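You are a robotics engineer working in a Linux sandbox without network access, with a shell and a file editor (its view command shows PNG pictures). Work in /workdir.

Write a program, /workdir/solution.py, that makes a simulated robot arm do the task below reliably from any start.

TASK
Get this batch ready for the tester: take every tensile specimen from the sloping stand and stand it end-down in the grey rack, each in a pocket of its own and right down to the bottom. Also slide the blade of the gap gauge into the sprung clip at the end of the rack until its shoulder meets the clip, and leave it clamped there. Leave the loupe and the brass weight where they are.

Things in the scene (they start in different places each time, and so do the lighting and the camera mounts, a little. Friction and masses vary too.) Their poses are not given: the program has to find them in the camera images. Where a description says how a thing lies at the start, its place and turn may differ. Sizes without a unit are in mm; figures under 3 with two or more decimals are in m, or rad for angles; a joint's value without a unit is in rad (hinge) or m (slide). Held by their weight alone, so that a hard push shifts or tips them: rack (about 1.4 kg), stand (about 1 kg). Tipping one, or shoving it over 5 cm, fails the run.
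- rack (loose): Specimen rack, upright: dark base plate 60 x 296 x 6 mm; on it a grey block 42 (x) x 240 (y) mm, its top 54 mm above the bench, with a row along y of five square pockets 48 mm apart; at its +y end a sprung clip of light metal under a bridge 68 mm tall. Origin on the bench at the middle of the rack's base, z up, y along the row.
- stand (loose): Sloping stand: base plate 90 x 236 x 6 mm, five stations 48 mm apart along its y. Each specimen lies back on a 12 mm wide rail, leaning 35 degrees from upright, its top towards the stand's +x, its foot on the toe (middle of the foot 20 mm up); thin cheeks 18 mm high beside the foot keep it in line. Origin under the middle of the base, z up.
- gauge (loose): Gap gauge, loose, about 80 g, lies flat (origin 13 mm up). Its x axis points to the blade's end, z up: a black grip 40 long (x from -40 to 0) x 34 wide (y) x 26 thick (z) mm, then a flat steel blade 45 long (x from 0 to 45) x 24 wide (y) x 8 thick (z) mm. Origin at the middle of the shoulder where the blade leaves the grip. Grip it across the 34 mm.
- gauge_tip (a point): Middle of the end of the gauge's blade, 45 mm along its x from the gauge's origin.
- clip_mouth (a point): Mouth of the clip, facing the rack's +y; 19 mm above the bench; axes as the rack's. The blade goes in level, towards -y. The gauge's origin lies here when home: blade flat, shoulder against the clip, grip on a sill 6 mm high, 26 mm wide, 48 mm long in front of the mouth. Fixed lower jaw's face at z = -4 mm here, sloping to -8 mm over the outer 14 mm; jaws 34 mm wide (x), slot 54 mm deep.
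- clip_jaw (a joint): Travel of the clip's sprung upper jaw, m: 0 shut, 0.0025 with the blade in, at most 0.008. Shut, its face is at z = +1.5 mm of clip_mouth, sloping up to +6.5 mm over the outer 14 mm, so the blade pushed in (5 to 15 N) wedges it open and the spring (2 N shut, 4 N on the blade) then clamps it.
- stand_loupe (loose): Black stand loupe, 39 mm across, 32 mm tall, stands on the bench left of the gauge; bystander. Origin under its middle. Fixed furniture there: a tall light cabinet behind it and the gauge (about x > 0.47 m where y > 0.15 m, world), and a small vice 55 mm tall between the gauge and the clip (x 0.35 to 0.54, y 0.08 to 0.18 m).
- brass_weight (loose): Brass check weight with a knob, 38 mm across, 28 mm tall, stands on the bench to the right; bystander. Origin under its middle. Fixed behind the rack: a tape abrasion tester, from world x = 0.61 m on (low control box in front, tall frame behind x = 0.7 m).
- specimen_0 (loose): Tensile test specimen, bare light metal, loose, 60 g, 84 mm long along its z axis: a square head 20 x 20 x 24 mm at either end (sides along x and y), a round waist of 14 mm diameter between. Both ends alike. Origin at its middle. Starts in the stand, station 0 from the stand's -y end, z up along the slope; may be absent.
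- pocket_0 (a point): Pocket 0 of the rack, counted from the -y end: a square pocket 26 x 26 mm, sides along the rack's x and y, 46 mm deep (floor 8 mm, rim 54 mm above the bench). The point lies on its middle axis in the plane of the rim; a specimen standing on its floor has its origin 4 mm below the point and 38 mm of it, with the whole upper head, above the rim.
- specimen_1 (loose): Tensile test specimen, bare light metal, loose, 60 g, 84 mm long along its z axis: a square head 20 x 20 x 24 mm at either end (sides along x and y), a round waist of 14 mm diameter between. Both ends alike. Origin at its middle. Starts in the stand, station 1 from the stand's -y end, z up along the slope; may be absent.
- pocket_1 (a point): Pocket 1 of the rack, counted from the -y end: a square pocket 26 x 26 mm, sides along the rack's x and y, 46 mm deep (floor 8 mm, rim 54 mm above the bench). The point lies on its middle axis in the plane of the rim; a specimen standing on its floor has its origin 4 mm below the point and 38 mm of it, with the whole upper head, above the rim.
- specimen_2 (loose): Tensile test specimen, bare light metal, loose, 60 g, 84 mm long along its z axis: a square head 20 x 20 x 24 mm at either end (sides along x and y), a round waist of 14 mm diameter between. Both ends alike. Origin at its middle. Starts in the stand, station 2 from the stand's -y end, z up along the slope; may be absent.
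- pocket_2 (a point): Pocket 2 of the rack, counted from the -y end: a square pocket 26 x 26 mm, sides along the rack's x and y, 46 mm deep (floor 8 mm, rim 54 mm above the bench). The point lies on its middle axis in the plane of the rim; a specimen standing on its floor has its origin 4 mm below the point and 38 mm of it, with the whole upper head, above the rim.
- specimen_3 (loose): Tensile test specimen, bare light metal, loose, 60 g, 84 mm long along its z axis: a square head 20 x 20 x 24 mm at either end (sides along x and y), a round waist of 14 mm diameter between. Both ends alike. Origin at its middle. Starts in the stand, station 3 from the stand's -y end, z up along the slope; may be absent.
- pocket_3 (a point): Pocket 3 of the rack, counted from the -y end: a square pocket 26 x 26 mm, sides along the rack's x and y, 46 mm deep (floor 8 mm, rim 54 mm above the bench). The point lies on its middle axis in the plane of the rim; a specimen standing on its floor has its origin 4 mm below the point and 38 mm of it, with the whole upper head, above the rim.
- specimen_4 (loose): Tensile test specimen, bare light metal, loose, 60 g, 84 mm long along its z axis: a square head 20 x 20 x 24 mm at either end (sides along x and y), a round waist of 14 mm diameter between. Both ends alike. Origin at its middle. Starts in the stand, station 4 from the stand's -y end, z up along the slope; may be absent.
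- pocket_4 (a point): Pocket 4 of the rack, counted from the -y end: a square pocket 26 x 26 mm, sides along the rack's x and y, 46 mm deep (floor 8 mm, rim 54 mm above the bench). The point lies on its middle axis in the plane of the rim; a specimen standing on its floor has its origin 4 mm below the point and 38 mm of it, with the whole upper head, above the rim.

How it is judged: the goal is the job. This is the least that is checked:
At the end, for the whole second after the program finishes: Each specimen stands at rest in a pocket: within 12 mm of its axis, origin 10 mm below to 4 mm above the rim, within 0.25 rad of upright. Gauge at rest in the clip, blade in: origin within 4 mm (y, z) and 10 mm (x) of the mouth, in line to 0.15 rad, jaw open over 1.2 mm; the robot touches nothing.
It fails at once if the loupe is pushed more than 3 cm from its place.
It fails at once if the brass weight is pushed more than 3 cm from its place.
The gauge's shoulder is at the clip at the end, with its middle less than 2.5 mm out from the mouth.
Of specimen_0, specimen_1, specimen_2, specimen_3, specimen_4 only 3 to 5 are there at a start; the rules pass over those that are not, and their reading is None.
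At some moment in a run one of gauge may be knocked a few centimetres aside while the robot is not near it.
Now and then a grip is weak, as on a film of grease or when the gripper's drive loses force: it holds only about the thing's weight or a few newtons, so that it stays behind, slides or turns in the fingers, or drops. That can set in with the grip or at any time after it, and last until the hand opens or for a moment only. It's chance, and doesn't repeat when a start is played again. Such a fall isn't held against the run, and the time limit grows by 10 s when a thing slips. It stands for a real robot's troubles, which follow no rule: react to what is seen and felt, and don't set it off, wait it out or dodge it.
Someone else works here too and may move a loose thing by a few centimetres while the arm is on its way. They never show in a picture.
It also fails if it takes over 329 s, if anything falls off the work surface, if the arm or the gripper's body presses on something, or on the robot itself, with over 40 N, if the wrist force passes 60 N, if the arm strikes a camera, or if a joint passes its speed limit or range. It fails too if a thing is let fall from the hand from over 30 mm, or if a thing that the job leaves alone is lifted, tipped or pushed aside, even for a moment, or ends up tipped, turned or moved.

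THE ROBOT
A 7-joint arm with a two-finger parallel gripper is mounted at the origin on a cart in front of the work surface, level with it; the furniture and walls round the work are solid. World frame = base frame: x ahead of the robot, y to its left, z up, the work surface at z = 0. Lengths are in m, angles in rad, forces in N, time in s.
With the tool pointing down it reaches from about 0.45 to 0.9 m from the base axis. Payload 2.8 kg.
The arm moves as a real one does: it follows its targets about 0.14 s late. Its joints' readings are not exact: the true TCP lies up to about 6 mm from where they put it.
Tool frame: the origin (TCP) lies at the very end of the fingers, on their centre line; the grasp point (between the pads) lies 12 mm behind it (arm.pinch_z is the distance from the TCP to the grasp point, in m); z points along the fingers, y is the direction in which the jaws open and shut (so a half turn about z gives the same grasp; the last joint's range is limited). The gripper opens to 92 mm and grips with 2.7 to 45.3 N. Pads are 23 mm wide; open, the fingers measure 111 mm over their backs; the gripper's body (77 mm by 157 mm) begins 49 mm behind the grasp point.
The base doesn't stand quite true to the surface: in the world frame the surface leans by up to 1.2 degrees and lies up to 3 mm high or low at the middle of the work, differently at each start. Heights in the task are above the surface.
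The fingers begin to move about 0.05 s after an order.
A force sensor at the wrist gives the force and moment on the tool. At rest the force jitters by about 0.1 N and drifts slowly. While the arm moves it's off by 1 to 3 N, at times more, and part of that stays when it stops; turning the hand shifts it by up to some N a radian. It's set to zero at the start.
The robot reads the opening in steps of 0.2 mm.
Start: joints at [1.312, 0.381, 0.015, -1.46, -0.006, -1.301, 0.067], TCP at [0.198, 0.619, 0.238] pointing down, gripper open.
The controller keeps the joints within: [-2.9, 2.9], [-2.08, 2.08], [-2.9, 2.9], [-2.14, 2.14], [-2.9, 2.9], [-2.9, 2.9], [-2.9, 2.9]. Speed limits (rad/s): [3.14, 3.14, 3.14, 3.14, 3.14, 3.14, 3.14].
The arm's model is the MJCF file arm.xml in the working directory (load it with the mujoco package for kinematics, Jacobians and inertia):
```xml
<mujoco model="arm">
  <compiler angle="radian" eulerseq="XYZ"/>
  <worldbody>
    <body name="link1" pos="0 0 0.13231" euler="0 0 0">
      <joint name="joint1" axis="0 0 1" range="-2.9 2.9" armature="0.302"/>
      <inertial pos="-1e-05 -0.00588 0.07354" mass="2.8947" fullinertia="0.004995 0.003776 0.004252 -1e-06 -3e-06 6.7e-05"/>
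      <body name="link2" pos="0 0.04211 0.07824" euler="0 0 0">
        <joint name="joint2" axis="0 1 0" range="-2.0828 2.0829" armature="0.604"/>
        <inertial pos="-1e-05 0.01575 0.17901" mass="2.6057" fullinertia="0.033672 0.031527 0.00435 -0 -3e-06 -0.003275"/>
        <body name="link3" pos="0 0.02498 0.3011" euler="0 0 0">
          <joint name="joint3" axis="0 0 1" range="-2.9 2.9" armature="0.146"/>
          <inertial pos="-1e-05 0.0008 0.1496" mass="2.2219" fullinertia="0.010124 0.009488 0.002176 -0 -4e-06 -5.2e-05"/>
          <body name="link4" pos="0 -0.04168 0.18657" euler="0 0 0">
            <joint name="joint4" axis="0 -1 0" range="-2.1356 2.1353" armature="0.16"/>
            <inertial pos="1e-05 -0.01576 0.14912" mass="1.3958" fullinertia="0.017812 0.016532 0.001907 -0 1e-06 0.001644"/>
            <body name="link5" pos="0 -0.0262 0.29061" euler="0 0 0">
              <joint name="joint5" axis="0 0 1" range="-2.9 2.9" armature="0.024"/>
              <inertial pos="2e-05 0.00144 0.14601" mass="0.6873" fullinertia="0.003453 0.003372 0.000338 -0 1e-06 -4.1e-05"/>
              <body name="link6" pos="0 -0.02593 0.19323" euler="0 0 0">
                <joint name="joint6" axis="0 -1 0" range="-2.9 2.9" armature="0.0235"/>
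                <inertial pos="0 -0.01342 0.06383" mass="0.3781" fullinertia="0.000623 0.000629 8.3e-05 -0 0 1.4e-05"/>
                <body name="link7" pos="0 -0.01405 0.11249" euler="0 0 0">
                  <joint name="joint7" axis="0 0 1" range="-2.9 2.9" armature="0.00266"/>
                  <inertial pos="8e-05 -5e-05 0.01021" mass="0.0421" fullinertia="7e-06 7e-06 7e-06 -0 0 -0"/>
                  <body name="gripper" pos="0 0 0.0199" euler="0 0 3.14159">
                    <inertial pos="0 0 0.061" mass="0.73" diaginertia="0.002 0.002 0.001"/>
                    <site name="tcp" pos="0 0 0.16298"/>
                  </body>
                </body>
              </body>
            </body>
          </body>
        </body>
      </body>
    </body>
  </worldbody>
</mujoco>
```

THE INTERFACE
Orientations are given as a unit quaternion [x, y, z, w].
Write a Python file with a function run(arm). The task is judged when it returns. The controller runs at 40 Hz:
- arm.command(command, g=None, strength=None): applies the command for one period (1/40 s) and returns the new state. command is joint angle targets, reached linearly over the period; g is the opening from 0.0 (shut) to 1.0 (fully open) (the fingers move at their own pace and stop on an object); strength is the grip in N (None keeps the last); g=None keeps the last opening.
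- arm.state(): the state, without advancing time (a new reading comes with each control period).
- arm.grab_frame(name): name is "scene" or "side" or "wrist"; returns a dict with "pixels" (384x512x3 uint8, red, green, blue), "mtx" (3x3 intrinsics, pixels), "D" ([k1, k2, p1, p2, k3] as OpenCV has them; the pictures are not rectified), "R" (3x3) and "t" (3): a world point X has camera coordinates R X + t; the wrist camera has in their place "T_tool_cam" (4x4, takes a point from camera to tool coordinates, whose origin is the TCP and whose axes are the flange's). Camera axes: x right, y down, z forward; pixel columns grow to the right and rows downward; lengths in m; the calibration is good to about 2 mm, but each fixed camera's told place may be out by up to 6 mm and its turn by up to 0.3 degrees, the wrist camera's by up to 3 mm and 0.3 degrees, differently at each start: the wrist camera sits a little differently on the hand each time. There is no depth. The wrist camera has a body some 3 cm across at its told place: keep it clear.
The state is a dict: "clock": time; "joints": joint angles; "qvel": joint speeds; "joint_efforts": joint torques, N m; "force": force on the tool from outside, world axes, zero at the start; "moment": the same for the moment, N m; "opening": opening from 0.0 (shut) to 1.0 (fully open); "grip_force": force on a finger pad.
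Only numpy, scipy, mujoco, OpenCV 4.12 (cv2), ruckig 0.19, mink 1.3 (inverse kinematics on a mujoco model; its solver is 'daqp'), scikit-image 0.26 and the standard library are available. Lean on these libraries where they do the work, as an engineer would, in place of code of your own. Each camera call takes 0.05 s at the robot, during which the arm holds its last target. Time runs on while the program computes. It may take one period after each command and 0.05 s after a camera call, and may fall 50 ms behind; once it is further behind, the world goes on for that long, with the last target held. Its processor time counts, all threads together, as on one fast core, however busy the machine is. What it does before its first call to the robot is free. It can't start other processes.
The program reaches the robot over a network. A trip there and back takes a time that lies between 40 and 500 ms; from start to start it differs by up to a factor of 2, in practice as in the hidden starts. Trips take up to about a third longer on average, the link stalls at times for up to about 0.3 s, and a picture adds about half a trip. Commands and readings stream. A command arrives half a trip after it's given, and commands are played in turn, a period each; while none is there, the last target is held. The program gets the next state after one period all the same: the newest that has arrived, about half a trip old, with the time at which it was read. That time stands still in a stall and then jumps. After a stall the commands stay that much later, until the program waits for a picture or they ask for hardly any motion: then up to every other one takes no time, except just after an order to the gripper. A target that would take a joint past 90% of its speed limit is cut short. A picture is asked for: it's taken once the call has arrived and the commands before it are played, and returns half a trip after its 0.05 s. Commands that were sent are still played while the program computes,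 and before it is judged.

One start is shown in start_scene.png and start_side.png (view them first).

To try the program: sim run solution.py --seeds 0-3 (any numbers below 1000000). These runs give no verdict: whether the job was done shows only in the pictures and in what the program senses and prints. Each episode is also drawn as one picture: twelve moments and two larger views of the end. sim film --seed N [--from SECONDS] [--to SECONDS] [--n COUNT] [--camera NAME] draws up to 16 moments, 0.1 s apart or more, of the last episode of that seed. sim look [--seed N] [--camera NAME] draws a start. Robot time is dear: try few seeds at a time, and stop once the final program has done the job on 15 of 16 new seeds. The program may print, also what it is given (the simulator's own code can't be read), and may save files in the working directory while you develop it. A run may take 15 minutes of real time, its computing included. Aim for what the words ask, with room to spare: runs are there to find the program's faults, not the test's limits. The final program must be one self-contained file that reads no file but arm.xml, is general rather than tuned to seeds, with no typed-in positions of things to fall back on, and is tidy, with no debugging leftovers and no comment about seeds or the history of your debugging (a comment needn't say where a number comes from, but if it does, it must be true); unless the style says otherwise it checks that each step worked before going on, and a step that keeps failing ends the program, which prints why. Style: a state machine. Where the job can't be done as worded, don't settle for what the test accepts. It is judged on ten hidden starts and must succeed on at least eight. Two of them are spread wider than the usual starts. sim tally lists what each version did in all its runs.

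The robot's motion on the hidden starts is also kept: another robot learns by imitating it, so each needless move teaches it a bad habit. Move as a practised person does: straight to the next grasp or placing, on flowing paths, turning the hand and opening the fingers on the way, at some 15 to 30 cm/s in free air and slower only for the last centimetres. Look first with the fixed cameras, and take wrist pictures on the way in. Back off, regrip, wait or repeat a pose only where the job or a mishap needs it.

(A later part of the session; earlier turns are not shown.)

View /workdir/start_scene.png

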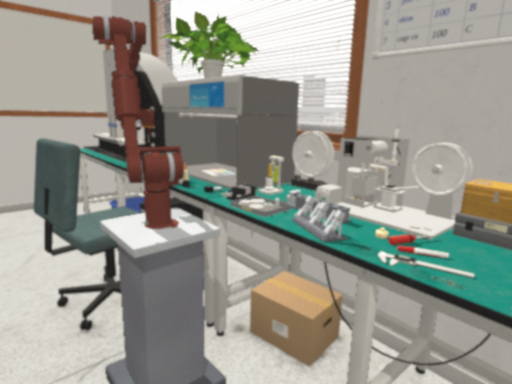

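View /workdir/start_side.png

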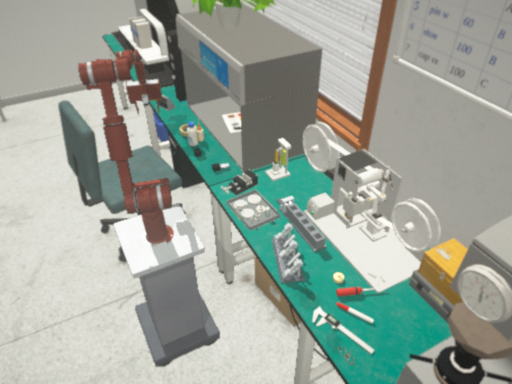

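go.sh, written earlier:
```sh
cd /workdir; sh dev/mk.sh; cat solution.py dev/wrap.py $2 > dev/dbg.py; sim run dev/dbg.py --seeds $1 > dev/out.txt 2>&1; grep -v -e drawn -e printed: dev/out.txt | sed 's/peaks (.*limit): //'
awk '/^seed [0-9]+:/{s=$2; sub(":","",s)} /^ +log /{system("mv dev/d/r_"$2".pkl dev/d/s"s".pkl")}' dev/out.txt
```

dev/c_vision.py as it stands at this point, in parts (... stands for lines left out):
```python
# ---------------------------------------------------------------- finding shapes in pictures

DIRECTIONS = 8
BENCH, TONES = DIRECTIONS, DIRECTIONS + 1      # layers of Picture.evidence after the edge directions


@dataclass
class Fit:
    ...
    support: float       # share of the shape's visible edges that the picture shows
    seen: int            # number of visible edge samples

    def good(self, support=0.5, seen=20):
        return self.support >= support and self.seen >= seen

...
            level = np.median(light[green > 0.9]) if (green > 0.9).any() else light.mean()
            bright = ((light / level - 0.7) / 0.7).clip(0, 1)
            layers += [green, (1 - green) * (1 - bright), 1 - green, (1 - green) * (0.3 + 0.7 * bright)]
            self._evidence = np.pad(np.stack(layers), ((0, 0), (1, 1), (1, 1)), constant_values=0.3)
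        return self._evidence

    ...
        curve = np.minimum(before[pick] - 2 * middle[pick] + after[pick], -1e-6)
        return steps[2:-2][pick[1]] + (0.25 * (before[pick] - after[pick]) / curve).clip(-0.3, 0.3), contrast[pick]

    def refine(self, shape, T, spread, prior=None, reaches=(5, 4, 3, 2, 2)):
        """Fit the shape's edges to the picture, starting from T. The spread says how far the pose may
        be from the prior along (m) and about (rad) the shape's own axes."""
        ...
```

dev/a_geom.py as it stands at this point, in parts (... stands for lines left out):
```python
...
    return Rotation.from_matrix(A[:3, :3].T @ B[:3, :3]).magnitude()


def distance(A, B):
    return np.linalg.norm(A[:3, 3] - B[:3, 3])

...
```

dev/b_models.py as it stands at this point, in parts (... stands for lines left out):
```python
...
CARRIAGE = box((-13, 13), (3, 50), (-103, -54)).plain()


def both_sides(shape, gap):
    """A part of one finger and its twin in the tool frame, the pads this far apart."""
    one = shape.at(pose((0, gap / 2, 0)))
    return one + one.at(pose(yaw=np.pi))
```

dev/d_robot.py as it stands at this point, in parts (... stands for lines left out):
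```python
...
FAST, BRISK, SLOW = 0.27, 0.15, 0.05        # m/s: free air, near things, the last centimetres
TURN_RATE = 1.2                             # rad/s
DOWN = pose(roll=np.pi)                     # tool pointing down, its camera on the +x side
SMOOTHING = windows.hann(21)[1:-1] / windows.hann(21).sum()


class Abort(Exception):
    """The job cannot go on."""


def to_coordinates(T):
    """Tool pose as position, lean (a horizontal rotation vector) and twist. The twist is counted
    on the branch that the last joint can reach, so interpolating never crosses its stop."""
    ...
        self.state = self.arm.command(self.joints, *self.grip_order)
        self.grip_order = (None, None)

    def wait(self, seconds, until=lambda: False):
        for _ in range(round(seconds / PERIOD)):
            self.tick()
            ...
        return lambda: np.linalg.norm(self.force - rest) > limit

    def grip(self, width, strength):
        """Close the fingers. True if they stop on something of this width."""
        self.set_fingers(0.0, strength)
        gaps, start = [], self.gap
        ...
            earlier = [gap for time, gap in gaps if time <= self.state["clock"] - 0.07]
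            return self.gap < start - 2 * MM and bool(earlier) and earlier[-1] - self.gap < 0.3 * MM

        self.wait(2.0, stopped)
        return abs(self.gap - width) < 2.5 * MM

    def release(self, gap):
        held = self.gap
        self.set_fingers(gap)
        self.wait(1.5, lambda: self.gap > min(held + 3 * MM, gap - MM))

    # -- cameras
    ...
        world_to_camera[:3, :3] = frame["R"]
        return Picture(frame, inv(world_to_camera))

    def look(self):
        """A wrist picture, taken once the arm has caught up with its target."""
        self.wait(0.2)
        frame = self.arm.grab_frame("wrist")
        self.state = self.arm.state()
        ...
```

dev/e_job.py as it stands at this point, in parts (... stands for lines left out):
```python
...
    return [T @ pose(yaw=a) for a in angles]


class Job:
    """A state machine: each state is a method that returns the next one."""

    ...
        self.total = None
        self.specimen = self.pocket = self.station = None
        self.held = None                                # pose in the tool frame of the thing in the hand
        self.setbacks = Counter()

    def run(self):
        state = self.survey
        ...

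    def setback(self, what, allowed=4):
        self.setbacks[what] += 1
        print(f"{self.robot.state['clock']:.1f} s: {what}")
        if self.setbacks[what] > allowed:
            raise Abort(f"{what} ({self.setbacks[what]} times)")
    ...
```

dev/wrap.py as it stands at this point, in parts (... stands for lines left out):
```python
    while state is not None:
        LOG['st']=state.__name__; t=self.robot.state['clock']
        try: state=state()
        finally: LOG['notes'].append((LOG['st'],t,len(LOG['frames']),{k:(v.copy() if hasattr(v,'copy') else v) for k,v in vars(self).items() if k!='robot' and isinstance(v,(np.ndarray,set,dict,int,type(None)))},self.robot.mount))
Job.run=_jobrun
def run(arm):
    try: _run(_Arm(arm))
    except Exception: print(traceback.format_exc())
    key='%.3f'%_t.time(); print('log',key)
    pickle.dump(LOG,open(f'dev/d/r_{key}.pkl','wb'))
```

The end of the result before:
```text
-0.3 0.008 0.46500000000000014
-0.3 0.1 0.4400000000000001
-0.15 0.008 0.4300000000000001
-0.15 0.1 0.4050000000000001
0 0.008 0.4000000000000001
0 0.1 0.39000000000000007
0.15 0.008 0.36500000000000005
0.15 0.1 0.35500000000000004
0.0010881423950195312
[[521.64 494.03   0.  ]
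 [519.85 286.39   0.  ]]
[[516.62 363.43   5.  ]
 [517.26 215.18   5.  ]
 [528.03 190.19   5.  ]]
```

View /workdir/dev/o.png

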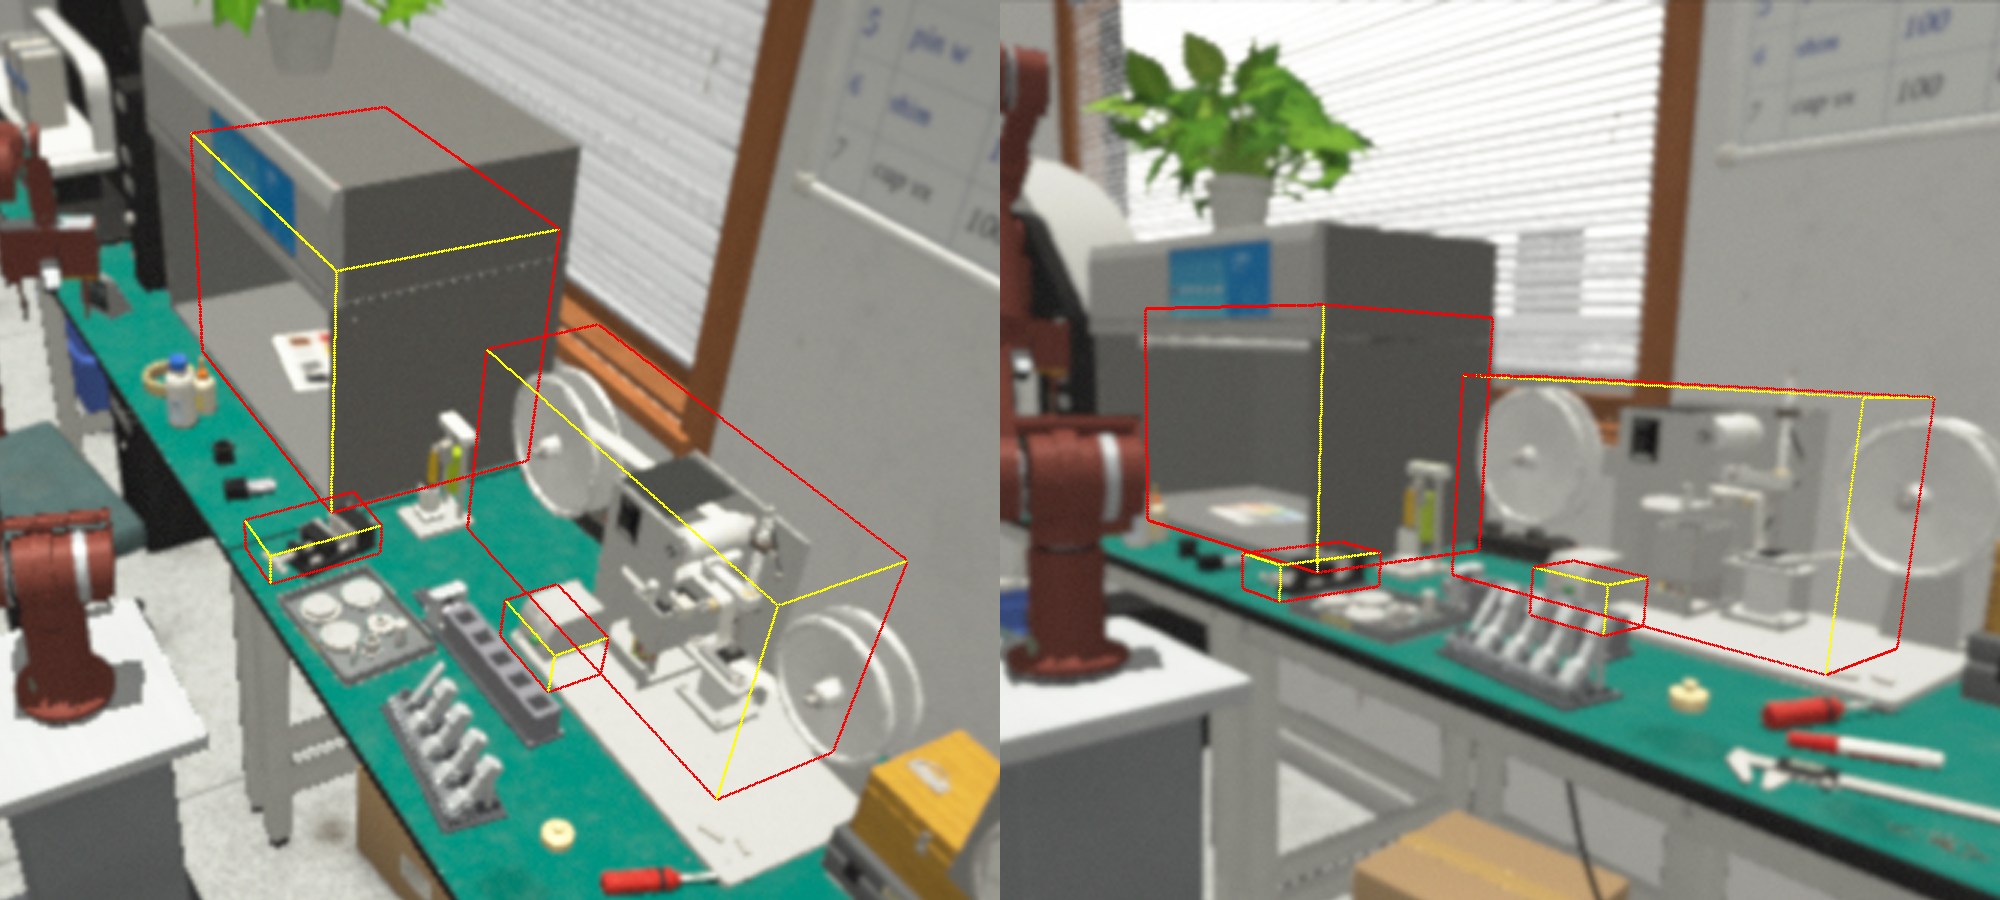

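```bash
cd /workdir; python - <<'E'
s=open('dev/c_vision.py').read()
i=s.index('    def refine(')
s=s[:i]+'''    def misfit(self, shape, T, reach):
        """Per visible edge sample: its offset from the picture's edge, how a small move of the shape
        along and about its own axes changes that, the edge's contrast and the sample's weight."""
        points, normals, outline = self.visible_edges(shape, T)
        if not len(points):
            return np.zeros(0), np.zeros((0, 6)), np.zeros(0), np.zeros(0)
        offset, contrast = self.match(points, normals, reach)
        to_camera = inv(self.camera) @ T
        gradient = np.c_[normals, -(normals * points[:, :2]).sum(1) / points[:, 2]]
        gradient = gradient * self.K[0, 0] / points[:, 2:] @ to_camera[:3, :3]
        jacobian = np.c_[gradient, np.cross(apply(inv(to_camera), points), gradient)]
        return offset, jacobian, contrast, np.where(outline, 1.0, 0.4)

    def refine(self, shape, T, spread, prior=None, reaches=(5, 4, 3, 2, 2), also=()):
        """Fit the shape's edges to this picture and any others, starting from T. The spread says how far
        the pose may be from the prior along (m) and about (rad) the shape's own axes."""
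        prior = T if prior is None else prior
        for reach in reaches:
            parts = [picture.misfit(shape, T, reach) for picture in (self, *also)]
            offset, J, contrast, importance = map(np.concatenate, zip(*parts))
            if len(offset) < 8:
                return Fit(T, 0.0, len(offset))
            error = inv(T) @ prior
            error = np.r_[error[:3, 3], Rotation.from_matrix(error[:3, :3]).as_rotvec()]
            trust = (contrast / (contrast + 0.1)) ** 2 * importance
            step = np.zeros(6)
            for _ in range(4):
                weight = trust / (1 + ((offset - J @ step) / (0.3 * reach)) ** 2)
                step = np.linalg.solve(J.T * weight @ J + np.diag(spread ** -2.0),
                                       J.T * weight @ offset + error / spread ** 2)
            change = pose(step[:3])
            change[:3, :3] = Rotation.from_rotvec(step[3:]).as_matrix()
            T = T @ change
        shown = (np.abs(offset - J @ step) < 1.0) & (contrast > 0.06)
        return Fit(T, np.average(shown, weights=importance), len(offset))

    def find(self, shape, poses, offsets, spread, keep=1):
        """Search, refine the best few guesses, and return the best supported."""
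        fits = [self.refine(shape, T, spread) for _, T in self.search(shape, poses, offsets, keep)]
        return max(fits, key=lambda fit: fit.support * min(1, fit.seen / 60))

    def disregard(self, shape):
        """Keep searches from mistaking the light parts of a known shape for something else."""
        known = np.zeros(self.evidence.shape[1:], np.uint8)
        for corners, tone in zip(shape.corners, shape.tones):
            if tone == LIGHT:
                pixels = (self.project(apply(inv(self.camera), corners)) + 0.5) / self.shrink + 0.5
                cv2.fillConvexPoly(known, cv2.convexHull(np.round(pixels).astype(np.int32)), 1)
        self.evidence[:, cv2.dilate(known, None) > 0] = NO_EVIDENCE


'''
s=s.replace("constant_values=0.3","constant_values=NO_EVIDENCE").replace("after the edge directions\n","after the edge directions\nNO_EVIDENCE = 0.3\n")
s=s.replace("def good(self, support=0.5, seen=20)","def good(self, support=0.5, seen=40)")
open('dev/c_vision.py','w').write(s)

s=open('dev/a_geom.py').read()
s=s.replace('''def distance(A, B):''','''def slant(T):
    """Angle between a frame's z axis and the vertical, whichever way up it is."""
    return np.arccos(min(1.0, abs(T[2, 2])))


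def turned(T, angles):
    return [T @ pose(yaw=angle) for angle in angles]


def distance(A, B):''')
open('dev/a_geom.py','w').write(s)

s=open('dev/b_models.py').read()
s=s.replace('''

def both_sides''','''
# Points that outline the hand's body, the wrist camera and the wrist, and one finger, for clearance checks.
HAND_POINTS = np.concatenate([grid((-38.5, 38.5), (-78.5, 78.5), (-60.5, -60.5), 11),
                              grid((-38.5, 38.5), (-78.5, 78.5), (-163, -75), 19),
                              grid((50, 86), (-38, -2), (-165, -125), 18),
                              grid((-45, 45), (-45, 45), (-340, -180), 30)]) * MM
FINGER_POINTS = np.array([(x, y, z) for x in (-11.5, 0, 11.5) for z in np.linspace(0, -56, 9)
                          for y in (0, 7 - 0.07 * z)]) * MM

# Fixed furniture to keep clear of, in the world frame.
FURNITURE = union([box((505, 900), (190, 900), (0, 600), spacing=500),      # light cabinet
                   box((350, 540), (80, 180), (0, 55), spacing=500),        # vice
                   box((615, 720), (-300, -160), (0, 70), spacing=500),     # tester's control box
                   box((720, 900), (-560, 80), (0, 330), spacing=500)]).plain()     # tester's frame
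PASSAGE = (0.42, 0.15, 0.135)       # the way round the cabinet's corner and over the vice
CLUTTER_HEIGHT = 32 * MM            # the loupe, the weight and the small things on the bench


def both_sides''')
open('dev/b_models.py','w').write(s)

s=open('dev/d_robot.py').read()
s=s.replace('''SMOOTHING = windows.hann(21)[1:-1] / windows.hann(21).sum()
''','''PADS = mm(z=-12)                            # the grasp point in the tool frame
''')
i=s.index('    def move(');j=s.index('    def aim(')
s=s[:i]+'''    def move(self, *legs, ease=0.5, lost=never, blocked=never):
        """Flow through (pose, speed) legs, blending each change of velocity over `ease` seconds. A third
        item in a leg is a gap to set the fingers to on the way. Brakes if lost(); if blocked(), stops
        pressing at once. True if it got to the end."""
        window = windows.hann(round(ease / PERIOD) + 1)[1:-1]
        window, width = window / window.sum(), len(window)
        times, knots, gaps = [0.0], [to_coordinates(self.target)], {}
        for T, speed, *gap in legs:
            change = to_coordinates(T) - knots[-1]
            if gap:
                gaps[int(times[-1] / PERIOD) + width // 2] = gap[0]
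            times.append(times[-1] + max(np.linalg.norm(change[:3]) / speed,
                                         np.linalg.norm(change[3:]) / TURN_RATE, 1e-3))
            knots.append(knots[-1] + change)
        clock = np.arange(2 - width, times[-1] / PERIOD + width) * PERIOD
        path = np.stack([np.interp(clock, times, column) for column in np.transpose(knots)], 1)
        step, steps, arrived = 0, len(path) - width + 1, True
        while step < steps:
            if step in gaps and arrived:
                self.set_fingers(gaps[step])
            self.aim(from_coordinates(window @ path[step:step + width]))
            if blocked():
                self.move((self.tool, 0.4), ease=0.1)
                return False
            if arrived and lost():
                path[step + width:] = path[step + width - 1]
                steps, arrived = min(steps, step + width), False
            step += 1
        return arrived

'''+s[j:]
s=s.replace("until=lambda: False","until=never").replace('''def to_coordinates''','''def never():
    return False


def to_coordinates''',1)
s=s.replace('''        """Close the fingers. True if they stop on something of this width."""''','''        """Close the fingers. True if they stop on something of this width and grip it firmly."""''')
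s=s.replace('''        self.wait(2.0, stopped)
        return abs(self.gap - width) < 2.5 * MM
''','''        def firm():
            return self.state["grip_force"] > strength / 2

        self.wait(2.0, stopped)
        return abs(self.gap - width) < 2.5 * MM and (firm() or self.wait(0.3, firm))
''')
s=s.replace("self.wait(1.5, lambda: self.gap > min(held + 3 * MM, gap - MM))","if not self.wait(2.0, lambda: self.gap > min(held + 3 * MM, gap - MM)):\n            raise Abort(\"the fingers do not open\")")
s=s.replace('''    def look(self):
        """A wrist picture, taken once the arm has caught up with its target."""
        self.wait(0.2)''','''    def look(self, settle=0.2):
        """A wrist picture, taken once the arm has caught up with its target."""
        self.wait(settle)''')
open('dev/d_robot.py','w').write(s)
E
cat > dev/e_job.py <<'E'
# ---------------------------------------------------------------- what is where

# Spreads for Picture.refine.
FLAT = np.array([0.01, 0.01, 1e-4, 1e-3, 1e-3, 0.1])
ON_BENCH = np.array([0.02, 0.02, 0.005, 0.01, 0.01, 0.1])
LEVEL_KNOWN = np.array([0.02, 0.02, 0.0015, 0.004, 0.004, 0.1])
IN_STATION = np.array([0.0005, 0.0015, 0.0005, 0.02, 0.005, 0.02])
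IN_POCKET = np.array([0.003, 0.003, 0.001, 0.01, 0.01, 0.05])
IN_HAND = np.array([0.0015, 0.0003, 0.0015, 0.004, 0.02, 0.004])
ANYHOW = np.array([0.02, 0.02, 0.02, 0.15, 0.15, 0.15])

BENCH_X = (0.32, 0.64)      # the strip of bench in front of the furniture


def square(half, step=4 * MM):
    return grid((-half, half), (-half, half), step=step)


def strip(half_length, step):
    """Offsets that cover the bench's strip, from its middle."""
    half_width = np.ptp(BENCH_X) / 2
    return grid((-half_width, half_width), (-half_length, half_length), step=step)


def fallen(y, heights_and_pitches, turns):
    """Ways a thing can come to rest at the middle of the bench's strip."""
    return [pose((np.mean(BENCH_X), y, z * MM), yaw, np.radians(pitch))
            for z, pitch in heights_and_pitches for yaw in np.arange(turns) * 2 * np.pi / turns]


class Scene:
    """The things' poses as last seen, and where the specimens are."""

    def __init__(self):
        self.rack = self.stand = self.gauge = None
        self.measured = set()           # "rack" and "stand", once the wrist camera has fitted them
        self.waiting = set(range(5))    # stations not known to be empty
        self.confirmed = set()          # those of them in which a specimen has been seen
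        self.filled = set()             # pockets
        self.strays = 0                 # specimens that are in no station, no pocket and not in the hand

    def shape(self, name):
        if name == "rack":
            return RACK + union(SPECIMEN.at(POCKETS[i]).plain() for i in self.filled)
        if name == "stand":
            return STAND + union(SPECIMEN.at(STATIONS[i]) for i in self.waiting)
        return GAUGE

    def placed(self, *names):
        return union(self.shape(name).plain().at(getattr(self, name)) for name in names)

    def survey(self, picture, *names):
        """Find things anywhere on their side of the bench in a fixed camera's picture."""
        for name in names:
            if name == "gauge":
                poses, offsets = fallen(0.3, [(13, 0)], 24), strip(0.25, 6 * MM)
            else:
                poses = turned(pose((np.mean(BENCH_X), -0.22, 0)), np.arange(-5, 6) * 0.1)
                offsets = strip(0.35, 6 * MM)
            _, guess = picture.search(self.shape(name), poses, offsets, count=150)[0]
            fit = picture.refine(self.shape(name), guess, FLAT, reaches=(2, 2, 2))
            if not fit.good(0.4):
                return False
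            setattr(self, name, fit.pose)
            self.measured.discard(name)
        return True

    def track(self, picture, name, spread=None):
        """Find the rack or the stand within a few centimetres of where it was."""
        if spread is None:
            spread = LEVEL_KNOWN if name in self.measured else ON_BENCH
        poses = turned(getattr(self, name), np.arange(-3, 4) * 0.05)
        fit = picture.find(self.shape(name), poses, square(0.06), spread, keep=2)
        if fit.good(0.5, 60):
            setattr(self, name, fit.pose)
            self.measured.add(name)
        return fit.good(0.5, 60)

    def check_stations(self, picture):
        """Note which stations hold a specimen; returns the poses of those in view."""
        blockers, poses = picture.blockers, {}
        picture.blockers += STAND.at(self.stand)
        for i in range(5) if self.strays else sorted(self.waiting):
            fit = picture.refine(SPECIMEN, self.stand @ STATIONS[i], IN_STATION, reaches=(3, 2, 2))
            if fit.good(0.55) and (i in self.waiting or self.strays):
                self.strays -= i not in self.waiting
                self.waiting.add(i)
                self.confirmed.add(i)
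                poses[i] = fit.pose
            elif fit.seen > 60:
                self.strays += i in self.confirmed
                self.clear_station(i)
        picture.blockers = blockers
        return poses

    def clear_station(self, i):
        self.waiting.discard(i)
        self.confirmed.discard(i)

    def check_pockets(self, picture):
        """Note which pockets hold a specimen that is right down. True if all were in view."""
        blockers, in_view = picture.blockers, True
        picture.blockers += RACK.at(self.rack)
        for i in range(5) if self.strays else sorted(self.filled):
            poses = turned(self.rack @ POCKETS[i], (-0.15, 0, 0.15))
            fit = picture.find(SPECIMEN, poses, square(4 * MM, MM), IN_POCKET)
            if fit.seen < 60:
                in_view = False
            elif i in self.filled and not fit.good(0.4):
                self.filled.remove(i)
                self.strays += 1
            elif i not in self.filled and self.strays and fit.good(0.6):
                self.filled.add(i)
                self.strays -= 1
        picture.blockers = blockers
        return in_view

    def find_fallen(self, picture, shape, poses):
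        """The best fit of a shape that has fallen somewhere in view, apart from the known things."""
        known, blockers = self.placed("rack", "stand"), picture.blockers
        picture.disregard(known)
        picture.blockers = NOTHING
        guesses = picture.search(shape, poses, strip(0.22, 4 * MM), keep=16, count=90)
        picture.blockers = blockers + known
        fits = [picture.refine(shape, T, ANYHOW, reaches=(4, 3, 3, 2, 2, 2)) for _, T in guesses]
        fits = [fit for fit in fits if fit.good(0.55, 60) and known.clearance(fit.pose[None, :3, 3])[0] > 3 * MM
                and -0.005 < fit.pose[2, 3] < 0.11]
        return max(fits, default=None, key=lambda fit: fit.support
                   * picture.scores(shape, fit.pose, np.zeros((1, 3)))[0])

    def gauge_depth(self):
        """How far (mm) the gauge's shoulder is out from the clip's mouth; None if its blade is not in."""
        offset = inv(self.rack @ HOME) @ self.gauge
        out, aside, above = offset[:3, 3] / MM * (-1, 1, 1)
        in_line = abs(aside) < 6 and abs(above) < 5 and offset[0, 0] > np.cos(0.15)
        return out if in_line and out < 43 else None


# ---------------------------------------------------------------- choosing grasps

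GAUGE_WIDTH, GAUGE_GAP, GAUGE_STRENGTH = 34 * MM, 45 * MM, 35.0
HEAD_WIDTH, HEAD_GAP = 20 * MM, 33 * MM
HEAD_STRENGTH, CROSSWISE_STRENGTH = 18.0, 35.0


def gauge_grasp(lean=0.0):
    """The tool in the gauge's frame, its camera over the blade."""
    return mm(-18, 0, 7, pitch=lean) @ DOWN @ inv(PADS)


def head_grasp(lean=0.0):
    """The tool in a specimen's frame, on its upper head, this far off its axis."""
    return mm(z=30, pitch=lean) @ DOWN @ inv(PADS)


def finger_points(gap):
    one = FINGER_POINTS + (0, gap / 2, 0)
    return np.concatenate([one, one * (1, -1, 1)])


class Planner:
    """Picks among ways to grasp and place, by reach and by the room round the hand."""

    ENOUGH, LEAST = 4 * MM, -8 * MM     # the hand's outline is generous: a little overlap is a last resort

    def __init__(self, robot, scene):
        self.robot = robot
        self.scene = scene
        self.obstacles = FURNITURE + scene.placed("rack", "stand")

    def room(self, tool, gap):
        hand = apply(tool, HAND_POINTS)
        room = min(self.obstacles.clearance(hand).min(), hand[:, 2].min() - CLUTTER_HEIGHT,
                   self.obstacles.clearance(apply(tool, finger_points(gap))).min() + 3 * MM)
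        camera_safe = self.obstacles.clearance(apply(tool, self.robot.mount[None, :3, 3]))[0] > 25 * MM
        return room if room > self.LEAST and camera_safe and self.robot.can_reach(tool) else -np.inf

    def choose(self, options):
        """From (room, option) pairs in order of preference, the first with room enough, or the roomiest."""
        best = (self.LEAST, None)
        for room, option in options:
            if room >= self.ENOUGH:
                return room, option
            best = max(best, (room, option), key=lambda pair: pair[0])
        return best

    def gauge_grasp(self):
        """The tool's pose on the gauge, leaning as little as the cabinet and the arm's reach allow."""
        gauge, home = self.scene.gauge, self.scene.rack @ HOME
        if gauge[2, 2] < 0:
            gauge = gauge @ pose(roll=np.pi)
        grasps = [gauge_grasp(lean) for lean in (0, -0.15, -0.3, -0.45, 0.1)]
        return self.choose((min(self.room(gauge @ g, GAUGE_GAP), self.room(home @ g, GAUGE_GAP)), gauge @ g)
                           for g in grasps if slant(gauge @ g) < 0.7)[1]

    def seat(self, held, pocket):
        """(room, (pocket, the specimen's pose in the rack when let go)), best in the given pocket."""
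        def options():
            pockets = sorted(set(range(5)) - self.scene.filled, key=lambda i: abs(i - pocket))
            for above, i, quarter in itertools.product((0.7, 12), pockets, (0, -1, 1, 2)):
                seat = POCKETS[i] @ mm(z=above, yaw=quarter * np.pi / 2)
                tool = self.scene.rack @ seat @ inv(held)
                yield self.room(tool, HEAD_GAP), (i, seat)
        return self.choose(options())

    def stray_grasp(self, specimen):
        """(the specimen's frame to use, the tool in it) for a specimen that lies anyhow."""
        floor = min(apply(specimen, corners)[:, 2].min() for corners in SPECIMEN.corners) + 2.5 * MM
        frames = turned(specimen, np.arange(4) * np.pi / 2)
        frames += [T @ pose(roll=np.pi) for T in frames]

        def options():
            for lean in np.radians((0, 20, 40, 52, 60, 68, 76)):
                for frame in frames:
                    tool = frame @ head_grasp(lean)
                    if tool[2, 2] > -0.7 or abs(tool[2, 1]) > 0.45 or frame[2, 2] < -0.3:
                        continue
                    tool = shifted(tool, max(0, floor - apply(tool, finger_points(HEAD_GAP))[:, 2].min()) * UP)
                    room = min(self.room(tool, HEAD_GAP), self.room(tool @ mm(z=-50), HEAD_GAP))
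                    if room > self.LEAST:
                        yield min(room, self.seat(inv(tool) @ frame, 0)[0]), (frame, inv(frame) @ tool)
        return self.choose(options())[1]


# ---------------------------------------------------------------- the job

class Job:
    """A state machine: each state is a method that returns the next one, or None at the end.

    The specimens go first, since their weight helps to hold the rack still while the blade goes in."""

    def __init__(self, arm):
        self.robot, self.scene = Robot(arm), Scene()
        self.held = None            # pose in the tool frame of the thing in the hand
        self.specimen = None        # pose of the specimen being fetched
        self.station = None         # its station; None if it is a stray
        self.grasp = None           # the tool's pose for the next grasp
        self.pocket = self.seat = None
        self.overview = None        # the picture in which a fallen thing was found
        self.lost_at = None         # world y at which something was last lost
        self.stray_put_off = False
        self.gauge_home = False
        self.trim = 0.0             # mm to add to the blade's height in the clip
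        self.shoved = 0.0           # mm that pushing the blade has moved the rack
        self.setbacks = Counter()

    def run(self):
        state = self.survey
        while state is not None:
            state = state()

    # -- helpers

    def setback(self, what, allowed=4):
        self.setbacks[what] += 1
        if self.setbacks[what] > allowed:
            raise Abort(f"{what}, {self.setbacks[what]} times")
        print(f"{self.robot.state['clock']:.1f} s: {what}")

    def planner(self):
        return Planner(self.robot, self.scene)

    def travel(self, goal, gap=None, first=None, lost=never):
        """Go to the goal: first straight up (or by the given legs) until clear, then round the cabinet."""
        here = self.robot.target
        if first is None:
            clear = 0.125 + 0.07 * slant(here)
            first = [(at_height(here, clear), 0.2)] if here[2, 3] < clear - 0.015 else []
        start = first[-1][0] if first else here
        legs = [(goal, FAST)]
        before, after = start[1, 3] - PASSAGE[1], goal[1, 3] - PASSAGE[1]
        if before * after < 0:
            share = before / (before - after)
            height = max(PASSAGE[2], (1 - share) * start[2, 3] + share * goal[2, 3])
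            legs.insert(0, (partly_turned(start, goal, share, (*PASSAGE[:2], height)), FAST))
        if gap is not None:
            legs[0] += (gap,)
        return self.robot.move(*first, *legs, lost=lost)

    def overlook(self, y, attempt):
        """A picture from high above the bench near y, from a new side at each attempt."""
        y = y + (0, -0.1, 0.1)[attempt % 3]
        x = 0.41 if y > 0.08 else (0.45, 0.5, 0.48)[attempt % 3]
        self.travel(pose((x, y, 0.25)) @ DOWN, gap=FULL_GAP)
        return self.robot.look()

    def find_again(self, name):
        """The wrist camera did not find the thing where it was: ask the fixed camera."""
        self.setback(f"the {name} is not where it was")
        self.scene.survey(self.robot.look_fixed("side"), name)

    def empty_handed(self, width):
        return lambda: self.robot.gap < width - 3 * MM

    def see_held(self, picture, shape):
        """Update the pose of the thing in the hand, which may have slid or pivoted between the pads."""
        tool = self.robot.tool
        fit = picture.refine(shape, tool @ self.held, IN_HAND)
        pivots = [tool @ PADS @ pose(pitch=angle) @ inv(PADS) @ self.held for angle in np.arange(-15, 16) * 0.1]
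        slides = grid(x=(-0.02, 0.02), z=(-0.01, 0.026), step=2 * MM) @ tool[:3, :3].T
        slipped = picture.find(shape, pivots, slides, IN_HAND * (3, 1, 3, 1, 4, 1), keep=3)
        if slipped.good() and slipped.support > fit.support + 0.08:
            fit = slipped
        if fit.good(0.45):
            self.held = inv(tool) @ fit.pose
        return fit.good(0.45)

    # -- states

    def survey(self):
        if not self.scene.survey(self.robot.look_fixed("side"), "rack", "stand", "gauge"):
            self.setback("the side camera does not show the rack, the stand and the gauge", 2)
            return self.survey
        return self.choose_work

    def choose_work(self):
        self.overview = None
        if self.scene.strays and not (self.stray_put_off and self.scene.waiting):
            return self.seek_specimen
        if self.scene.waiting:
            return self.approach_stand
        return self.inspect if self.gauge_home else self.approach_gauge

    # -- states: specimens

    def approach_stand(self):
        """Look from the next specimen's axis; at first from further off, to see all five stations."""
        scene = self.scene
        station, standoff = (max(scene.waiting), 75) if "stand" in scene.measured else (3, 115)
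        self.travel(scene.stand @ STATIONS[station] @ mm(z=standoff) @ head_grasp(), gap=HEAD_GAP)
        picture = self.robot.look()
        if not scene.track(picture, "stand"):
            self.find_again("stand")
            return self.approach_stand
        specimens = scene.check_stations(picture)
        if not specimens:
            self.setback("no specimen at the expected station")
            return self.choose_work
        self.station = max(specimens)
        self.specimen = specimens[self.station]
        self.grasp = self.specimen @ head_grasp()
        return self.grasp_specimen

    def grasp_specimen(self):
        robot, scene = self.robot, self.scene
        strength = CROSSWISE_STRENGTH if self.station is None else HEAD_STRENGTH
        reached = robot.move((self.grasp @ mm(z=-45), BRISK), (self.grasp @ mm(z=-12), 0.1), (self.grasp, SLOW),
                             blocked=robot.force_guard(10))
        if not (reached and robot.grip(HEAD_WIDTH, strength)):
            self.setback("no firm grip on the specimen")
            robot.release(HEAD_GAP)
            return self.choose_work
        self.held = inv(self.grasp) @ self.specimen
        if self.station is None:
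            scene.strays -= 1
        else:
            scene.clear_station(self.station)
        free = sorted(set(range(5)) - scene.filled)
        self.pocket = free[min(len(scene.waiting) + scene.strays, len(free) - 1)]
        return self.lift_specimen

    def lift_specimen(self):
        """Draw the specimen out along its rail, or up off the bench, and carry it over its pocket."""
        if self.station is None:
            first = [(shifted(self.grasp, 0.015 * UP), 0.08), (at_height(self.grasp, 0.19), 0.2)]
        else:
            first = [(self.specimen @ mm(-3, 0, 15) @ head_grasp(), 0.1),
                     (self.specimen @ mm(-26, 0, 94) @ head_grasp(), FAST)]
        return self.carry_specimen(first)

    def carry_specimen(self, first=()):
        scene = self.scene
        _, choice = self.planner().seat(self.held, self.pocket)
        if choice is None:
            raise Abort("no free pocket can be reached with the specimen as it sits in the hand")
        self.pocket, self.seat = choice
        hover = scene.rack @ at_height(self.seat, 0.146) @ inv(self.held)
        self.travel(hover, first=first, lost=self.empty_handed(HEAD_WIDTH))
        return self.aim_specimen

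    def aim_specimen(self):
        robot, scene = self.robot, self.scene
        dropped = self.empty_handed(HEAD_WIDTH)
        picture = None if dropped() else robot.look()
        if dropped():
            return self.specimen_lost
        before = self.held
        if not self.see_held(picture, SPECIMEN):
            self.setback("the specimen in the hand is not seen clearly")
        picture.blockers += SPECIMEN.at(robot.tool @ self.held)
        if not scene.track(picture, "rack"):
            self.find_again("rack")
            return self.carry_specimen
        scene.check_pockets(picture)
        if turn_between(before, self.held) > 0.15 or self.pocket in scene.filled:
            self.setback("the specimen needs lining up afresh")
            return self.carry_specimen
        return self.insert_specimen

    def insert_specimen(self):
        robot, scene = self.robot, self.scene
        dropped, pressing = self.empty_handed(HEAD_WIDTH), robot.force_guard(7)

        def at(above):
            return scene.rack @ at_height(self.seat, max(self.seat[2, 3], (50 + above) * MM)) @ inv(self.held)

        if not robot.move((at(90), BRISK), (at(56), BRISK), (at(24), 0.055), (at(0), 0.08),
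                          blocked=lambda: pressing() or dropped()):
            if dropped():
                return self.specimen_lost
            if (inv(scene.rack @ POCKETS[self.pocket]) @ robot.tool @ self.held)[2, 3] > 30 * MM:
                self.setback("the specimen met something on its way into the pocket")
                robot.move((at(96), 0.1))
                return self.aim_specimen
        robot.release(HEAD_GAP)
        scene.filled.add(self.pocket)
        return self.choose_work

    def specimen_lost(self):
        """It slipped out. Just off its station it may have stayed behind; otherwise it is a stray."""
        self.setback("the specimen slipped out of the hand", 6)
        scene, self.lost_at = self.scene, self.robot.tool[1, 3]
        if self.station is not None and distance(self.robot.tool, self.grasp) < 0.11:
            scene.waiting.add(self.station)
            scene.confirmed.add(self.station)
        else:
            scene.strays += 1
        self.stray_put_off = False
        return self.choose_work

    def seek_specimen(self):
        scene = self.scene
        y = scene.stand[1, 3] if self.lost_at is None else self.lost_at
        picture = self.overlook(y, self.setbacks["the fallen specimen is not seen"])
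        if scene.track(picture, "rack"):
            scene.check_pockets(picture)
        if scene.track(picture, "stand"):
            scene.check_stations(picture)
        if not scene.strays:
            return self.choose_work
        poses = (fallen(y, [(10, 90), (16, 90), (64, 90)], 30) + fallen(y, [(42, 0)], 20)[:5]
                 + fallen(y, [(20, 75), (32, 57), (54, 35)], 24))
        fit = scene.find_fallen(picture, SPECIMEN, poses)
        if fit is None:
            self.setback("the fallen specimen is not seen")
            self.stray_put_off = True
            return self.choose_work
        self.specimen, self.station, self.overview = fit.pose, None, picture
        return self.approach_stray

    def approach_stray(self):
        choice = self.planner().stray_grasp(self.specimen)
        if choice is None:
            self.setback("there is no room to grasp the fallen specimen", 2)
            self.stray_put_off = True
            return self.choose_work
        frame, grasp = choice
        hover = frame @ grasp @ mm(z=-90)
        self.travel(at_height(hover, max(hover[2, 3], 0.115)), gap=HEAD_GAP)
        picture = self.robot.look()
        picture.blockers += self.scene.placed("rack", "stand")
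        fit = picture.find(SPECIMEN, [frame], grid(*[(-0.008, 0.008)] * 3, step=2 * MM), ANYHOW * 0.4)
        if not fit.good():
            self.setback("the fallen specimen is not seen")
            return self.choose_work
        self.specimen = fit.pose
        self.grasp = fit.pose @ grasp
        return self.grasp_specimen

    # -- states: gauge

    def approach_gauge(self):
        scene = self.scene
        grasp = self.planner().gauge_grasp()
        if grasp is None:
            self.setback("the gauge lies where or so that it cannot be grasped", 2)
            return self.seek_gauge
        self.travel(shifted(grasp, 0.1 * UP), gap=GAUGE_GAP)
        picture = self.robot.look()
        if distance(scene.gauge, scene.rack @ HOME) < 0.1:
            picture.blockers, hand = picture.blockers + scene.placed("gauge"), picture.blockers
            scene.track(picture, "rack")
            picture.blockers = hand + scene.placed("rack")
        spread = ON_BENCH if self.overview is None else ANYHOW * 0.3
        fit = picture.find(GAUGE, turned(scene.gauge, np.arange(-8, 9) * 0.12), square(0.07), spread, keep=2)
        if not fit.good(0.6):
            self.setback("the gauge is not where it was")
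            return self.seek_gauge
        scene.gauge = fit.pose if fit.pose[2, 2] > 0 else fit.pose @ pose(roll=np.pi)
        self.grasp = self.planner().gauge_grasp()
        return self.approach_gauge if self.grasp is None else self.grasp_gauge

    def seek_gauge(self):
        scene = self.scene
        y = scene.gauge[1, 3]
        picture = self.overlook(y, self.setbacks["the fallen gauge is not seen"])
        fit = scene.find_fallen(picture, GAUGE, fallen(y, [(13, 0), (22, 0), (42, 0), (66, 0)], 30))
        if fit is None:
            self.setback("the fallen gauge is not seen")
            return self.seek_gauge
        scene.gauge, self.overview = fit.pose, picture
        return self.approach_gauge

    def grasp_gauge(self):
        robot = self.robot
        reached = robot.move((self.grasp @ mm(z=-50), BRISK), (self.grasp @ mm(z=-14), 0.12), (self.grasp, SLOW),
                             blocked=robot.force_guard(12))
        if not (reached and robot.grip(GAUGE_WIDTH, GAUGE_STRENGTH)):
            self.setback("no firm grip on the gauge")
            robot.release(GAUGE_GAP)
            return self.approach_gauge
        self.held = inv(self.grasp) @ self.scene.gauge
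        if self.scene.gauge_depth() is not None:
            return self.finish_push
        return self.lift_gauge

    def lift_gauge(self):
        return self.carry_gauge([(shifted(self.grasp, 0.02 * UP), BRISK),
                                 (at_height(self.grasp, max(0.115, self.grasp[2, 3] + 0.05)), FAST)])

    def carry_gauge(self, first=None):
        """To above the sill and a little to one side, from where the camera sees past the blade."""
        hover = self.scene.rack @ HOME @ mm(-38, -22, 80) @ inv(self.held)
        self.travel(hover, first=first, lost=self.empty_handed(GAUGE_WIDTH))
        return self.aim_gauge

    def aim_gauge(self):
        robot, scene = self.robot, self.scene
        dropped = self.empty_handed(GAUGE_WIDTH)
        picture = None if dropped() else robot.look()
        if dropped():
            return self.gauge_lost
        seen = self.see_held(picture, GAUGE)
        home = scene.rack @ HOME @ inv(self.held)
        if not seen or slant(home) > 0.6 or self.planner().room(home, GAUGE_GAP) < 0:
            self.setback("the gauge has shifted too far in the hand")
            return self.put_gauge_back
        picture.blockers += GAUGE.at(robot.tool @ self.held)
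        if not scene.track(picture, "rack", LEVEL_KNOWN * (1, 1, 3, 1, 1, 1)):
            self.find_again("rack")
            return self.carry_gauge
        return self.enter_clip

    def put_gauge_back(self):
        """Lay it down where it was picked up, as level as the hand can tilt, to grasp it afresh."""
        robot, scene = self.robot, self.scene
        level = scene.gauge @ inv(self.held)
        tool = partly_turned(self.grasp, level, min(1, 0.45 / (turn_between(self.grasp, level) + 1e-6)),
                             self.grasp[:3, 3])
        points = np.concatenate([apply(self.held, c) for c in GAUGE.corners] + [finger_points(GAUGE_GAP)])
        tool = shifted(tool, (scene.gauge[2, 3] - 11 * MM - apply(tool, points)[:, 2].min()) * UP)
        if not self.travel(shifted(tool, 0.09 * UP), lost=self.empty_handed(GAUGE_WIDTH)):
            return self.gauge_lost
        robot.move((shifted(tool, 0.02 * UP), BRISK), (tool, 0.04), blocked=robot.force_guard(8))
        robot.release(GAUGE_GAP)
        return self.approach_gauge

    def gauge_lost(self):
        self.setback("the gauge slipped out of the hand", 6)
        if distance(self.robot.tool, self.grasp) < 0.13:
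            return self.approach_gauge
        self.scene.gauge = shifted(self.scene.gauge, np.r_[(self.robot.tool - self.scene.gauge)[:2, 3], 0])
        return self.seek_gauge

    def in_clip(self, out, above, pitch=0.0):
        """The tool's pose with the gauge's shoulder so many mm out from the mouth and above its level."""
        return self.scene.rack @ HOME @ mm(-out, 0, above + self.trim, pitch=pitch) @ inv(self.held)

    def enter_clip(self):
        """Nose down, the tip passes well under the sprung jaw's lip while the grip passes well over the sill."""
        robot, nose_down = self.robot, 0.1
        dropped, pressing = self.empty_handed(GAUGE_WIDTH), robot.force_guard(8)
        if not robot.move((self.in_clip(62, 14, nose_down), BRISK), (self.in_clip(60, 3, nose_down), 0.08),
                          (self.in_clip(41, 3, nose_down), SLOW), blocked=lambda: pressing() or dropped()):
            if dropped():
                return self.gauge_lost
            self.setback("the gauge met something on its way to the clip")
            robot.move((self.in_clip(60, 10, nose_down), SLOW))
            return self.carry_gauge
        return self.push_home

    def push_home(self):
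        """Wedging the jaw open takes about as much force as sliding the rack does, so a slow push would shove
        the rack along. One brisk stroke, just clear of the fixed jaw, gets past the ramp before it moves."""
        robot = self.robot
        robot.move((self.in_clip(41, 1.4), 0.012), ease=0.4)
        self.rest_force = robot.force
        end = max(-3.0, 30 - (SHOVE_LIMIT - self.shoved))
        robot.move((self.in_clip(end, 1.2), 0.45), ease=0.3)
        return self.check_push

    def check_push(self):
        robot, scene = self.robot, self.scene
        picture, before, held = robot.look(settle=0.3), scene.rack, self.held
        hand = picture.blockers
        picture.blockers += GAUGE.at(robot.tool @ self.held)
        if not scene.track(picture, "rack", FLAT):
            self.setback("the clip is not seen from close by")
            robot.release(GAUGE_GAP)
            scene.gauge = robot.tool @ self.held
            return self.approach_gauge
        self.shoved += distance(before @ HOME, scene.rack @ HOME) / MM
        picture.blockers = hand + scene.placed("rack")
        holding = not self.empty_handed(GAUGE_WIDTH)() and self.see_held(picture, GAUGE)
        scene.gauge = robot.tool @ self.held
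        if not holding or distance(held, self.held) > 4 * MM:
            self.setback("the gauge slid in the fingers")
            robot.release(GAUGE_GAP)
            scene.gauge = at_height(scene.gauge, (scene.rack @ HOME)[2, 3])
            return self.approach_gauge
        out = -(inv(scene.rack @ HOME) @ scene.gauge)[0, 3] / MM
        if out < 1.0:
            robot.release(GAUGE_GAP)
            self.gauge_home = True
            return self.choose_work
        self.setback("the gauge is not home yet", 5)
        return self.finish_push

    def finish_push(self):
        """Past the ramp the blade slides easily; on or before it, it needs a new run-up."""
        robot, scene = self.robot, self.scene
        out = -(inv(scene.rack @ HOME) @ robot.tool @ self.held)[0, 3] / MM
        if out < 27:
            robot.move((shifted(robot.target, (scene.rack @ HOME)[:3, 0] * (out + 2) * MM), 0.07), ease=0.3)
            return self.check_push
        if self.shoved > SHOVE_LIMIT - 4:
            raise Abort("the blade does not go in, and more pushing would shove the rack too far")
        if out > 43:
            robot.move((self.in_clip(58, 3), SLOW))
            return self.carry_gauge
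        if self.rest_force is not None:
            self.trim += np.clip((robot.force[2] - self.rest_force[2] + 2) / 3, -1, 1)
        return self.push_home

    # -- states: the end

    def inspect(self):
        """One look at the whole rack from above, with the hand clear of everything."""
        robot, scene = self.robot, self.scene
        self.travel(scene.rack @ mm(-15, 45, 150) @ DOWN)
        picture = robot.look()
        if not scene.track(picture, "rack"):
            self.find_again("rack")
            return self.inspect
        if not scene.check_pockets(picture):
            self.setback("not every pocket is in view", 2)
            return self.inspect
        picture.blockers += scene.placed("rack")
        fit = picture.find(GAUGE, turned(scene.rack @ HOME, (-0.08, 0, 0.08)), square(0.05, 2 * MM), FLAT)
        if fit.good():
            scene.gauge = fit.pose
        out = scene.gauge_depth() if fit.good() else None
        self.gauge_home = out is not None and out < 1.8
        if scene.strays or not self.gauge_home:
            self.setback("the final look shows work left", 3)
            self.lost_at = scene.rack[1, 3]
            return self.choose_work
        print(f"Done: {len(scene.filled)} specimens in the rack, the gauge's shoulder {out:.1f} mm from the clip.")
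        return None


def run(arm):
    try:
        Job(arm).run()
    except Abort as reason:
        print(f"Stopped: {reason}.")
E
python - <<'E'
s=open('/workdir/dev/e_job.py').read()
s=s.replace("        self.setbacks = Counter()\n","        self.rest_force = None      # the wrist force before the last stroke\n        self.setbacks = Counter()\n")
s=s.replace("class Job:","SHOVE_LIMIT = 46.0      # mm that the rack may be moved in all\n\n\nclass Job:")
open('/workdir/dev/e_job.py','w').write(s)
s=open('/workdir/dev/wrap.py').read()
s=s.replace("for k,v in vars(self).items()","for k,v in {**vars(self),**vars(self.scene)}.items()").replace("(np.ndarray,set,dict,int,type(None))","(np.ndarray,set,dict,int,float,type(None))")
s=s.replace("Job.run=_jobrun","""Job.run=_jobrun
_cp=Job.check_push
def check_push(self):
    n=_cp(self); print('  push: shoved %.1f'%self.shoved,'gauge',_show(inv(self.scene.rack@HOME)@self.scene.gauge),'F',(LOG['frames'][-1][2]['force']-(0 if self.rest_force is None else self.rest_force)).round(1)); return n
Job.check_push=check_push""")
open('/workdir/dev/wrap.py','w').write(s)
E
sh dev/go.sh 0-3
```

```text
seed 0: stopped at 2.93 s: the arm or the gripper's body pressed on something with over 40 N (arm wrist1 on light_booth_c3) (2.93 s, 0.41 s of it while the program computed)
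  {'wrist_N': 5.06, 'joint_speed': 0.33}
seed 1: stopped at 3.04 s: the arm or the gripper's body pressed on something with over 40 N (arm wrist1 on light_booth_c3) (3.04 s, 0.4 s of it while the program computed)
  {'wrist_N': 8.56, 'joint_speed': 0.42}
seed 2: stopped at 3.04 s: the arm or the gripper's body pressed on something with over 40 N (arm wrist1 on light_booth_c3) (3.04 s, 0.44 s of it while the program computed)
  {'wrist_N': 5.94, 'joint_speed': 0.28}
seed 3: stopped at 2.84 s: the arm or the gripper's body pressed on something with over 40 N (arm wrist1 on light_booth_c3) (2.84 s, 0.38 s of it while the program computed)
  {'wrist_N': 6.43, 'joint_speed': 0.31}
4 run
```

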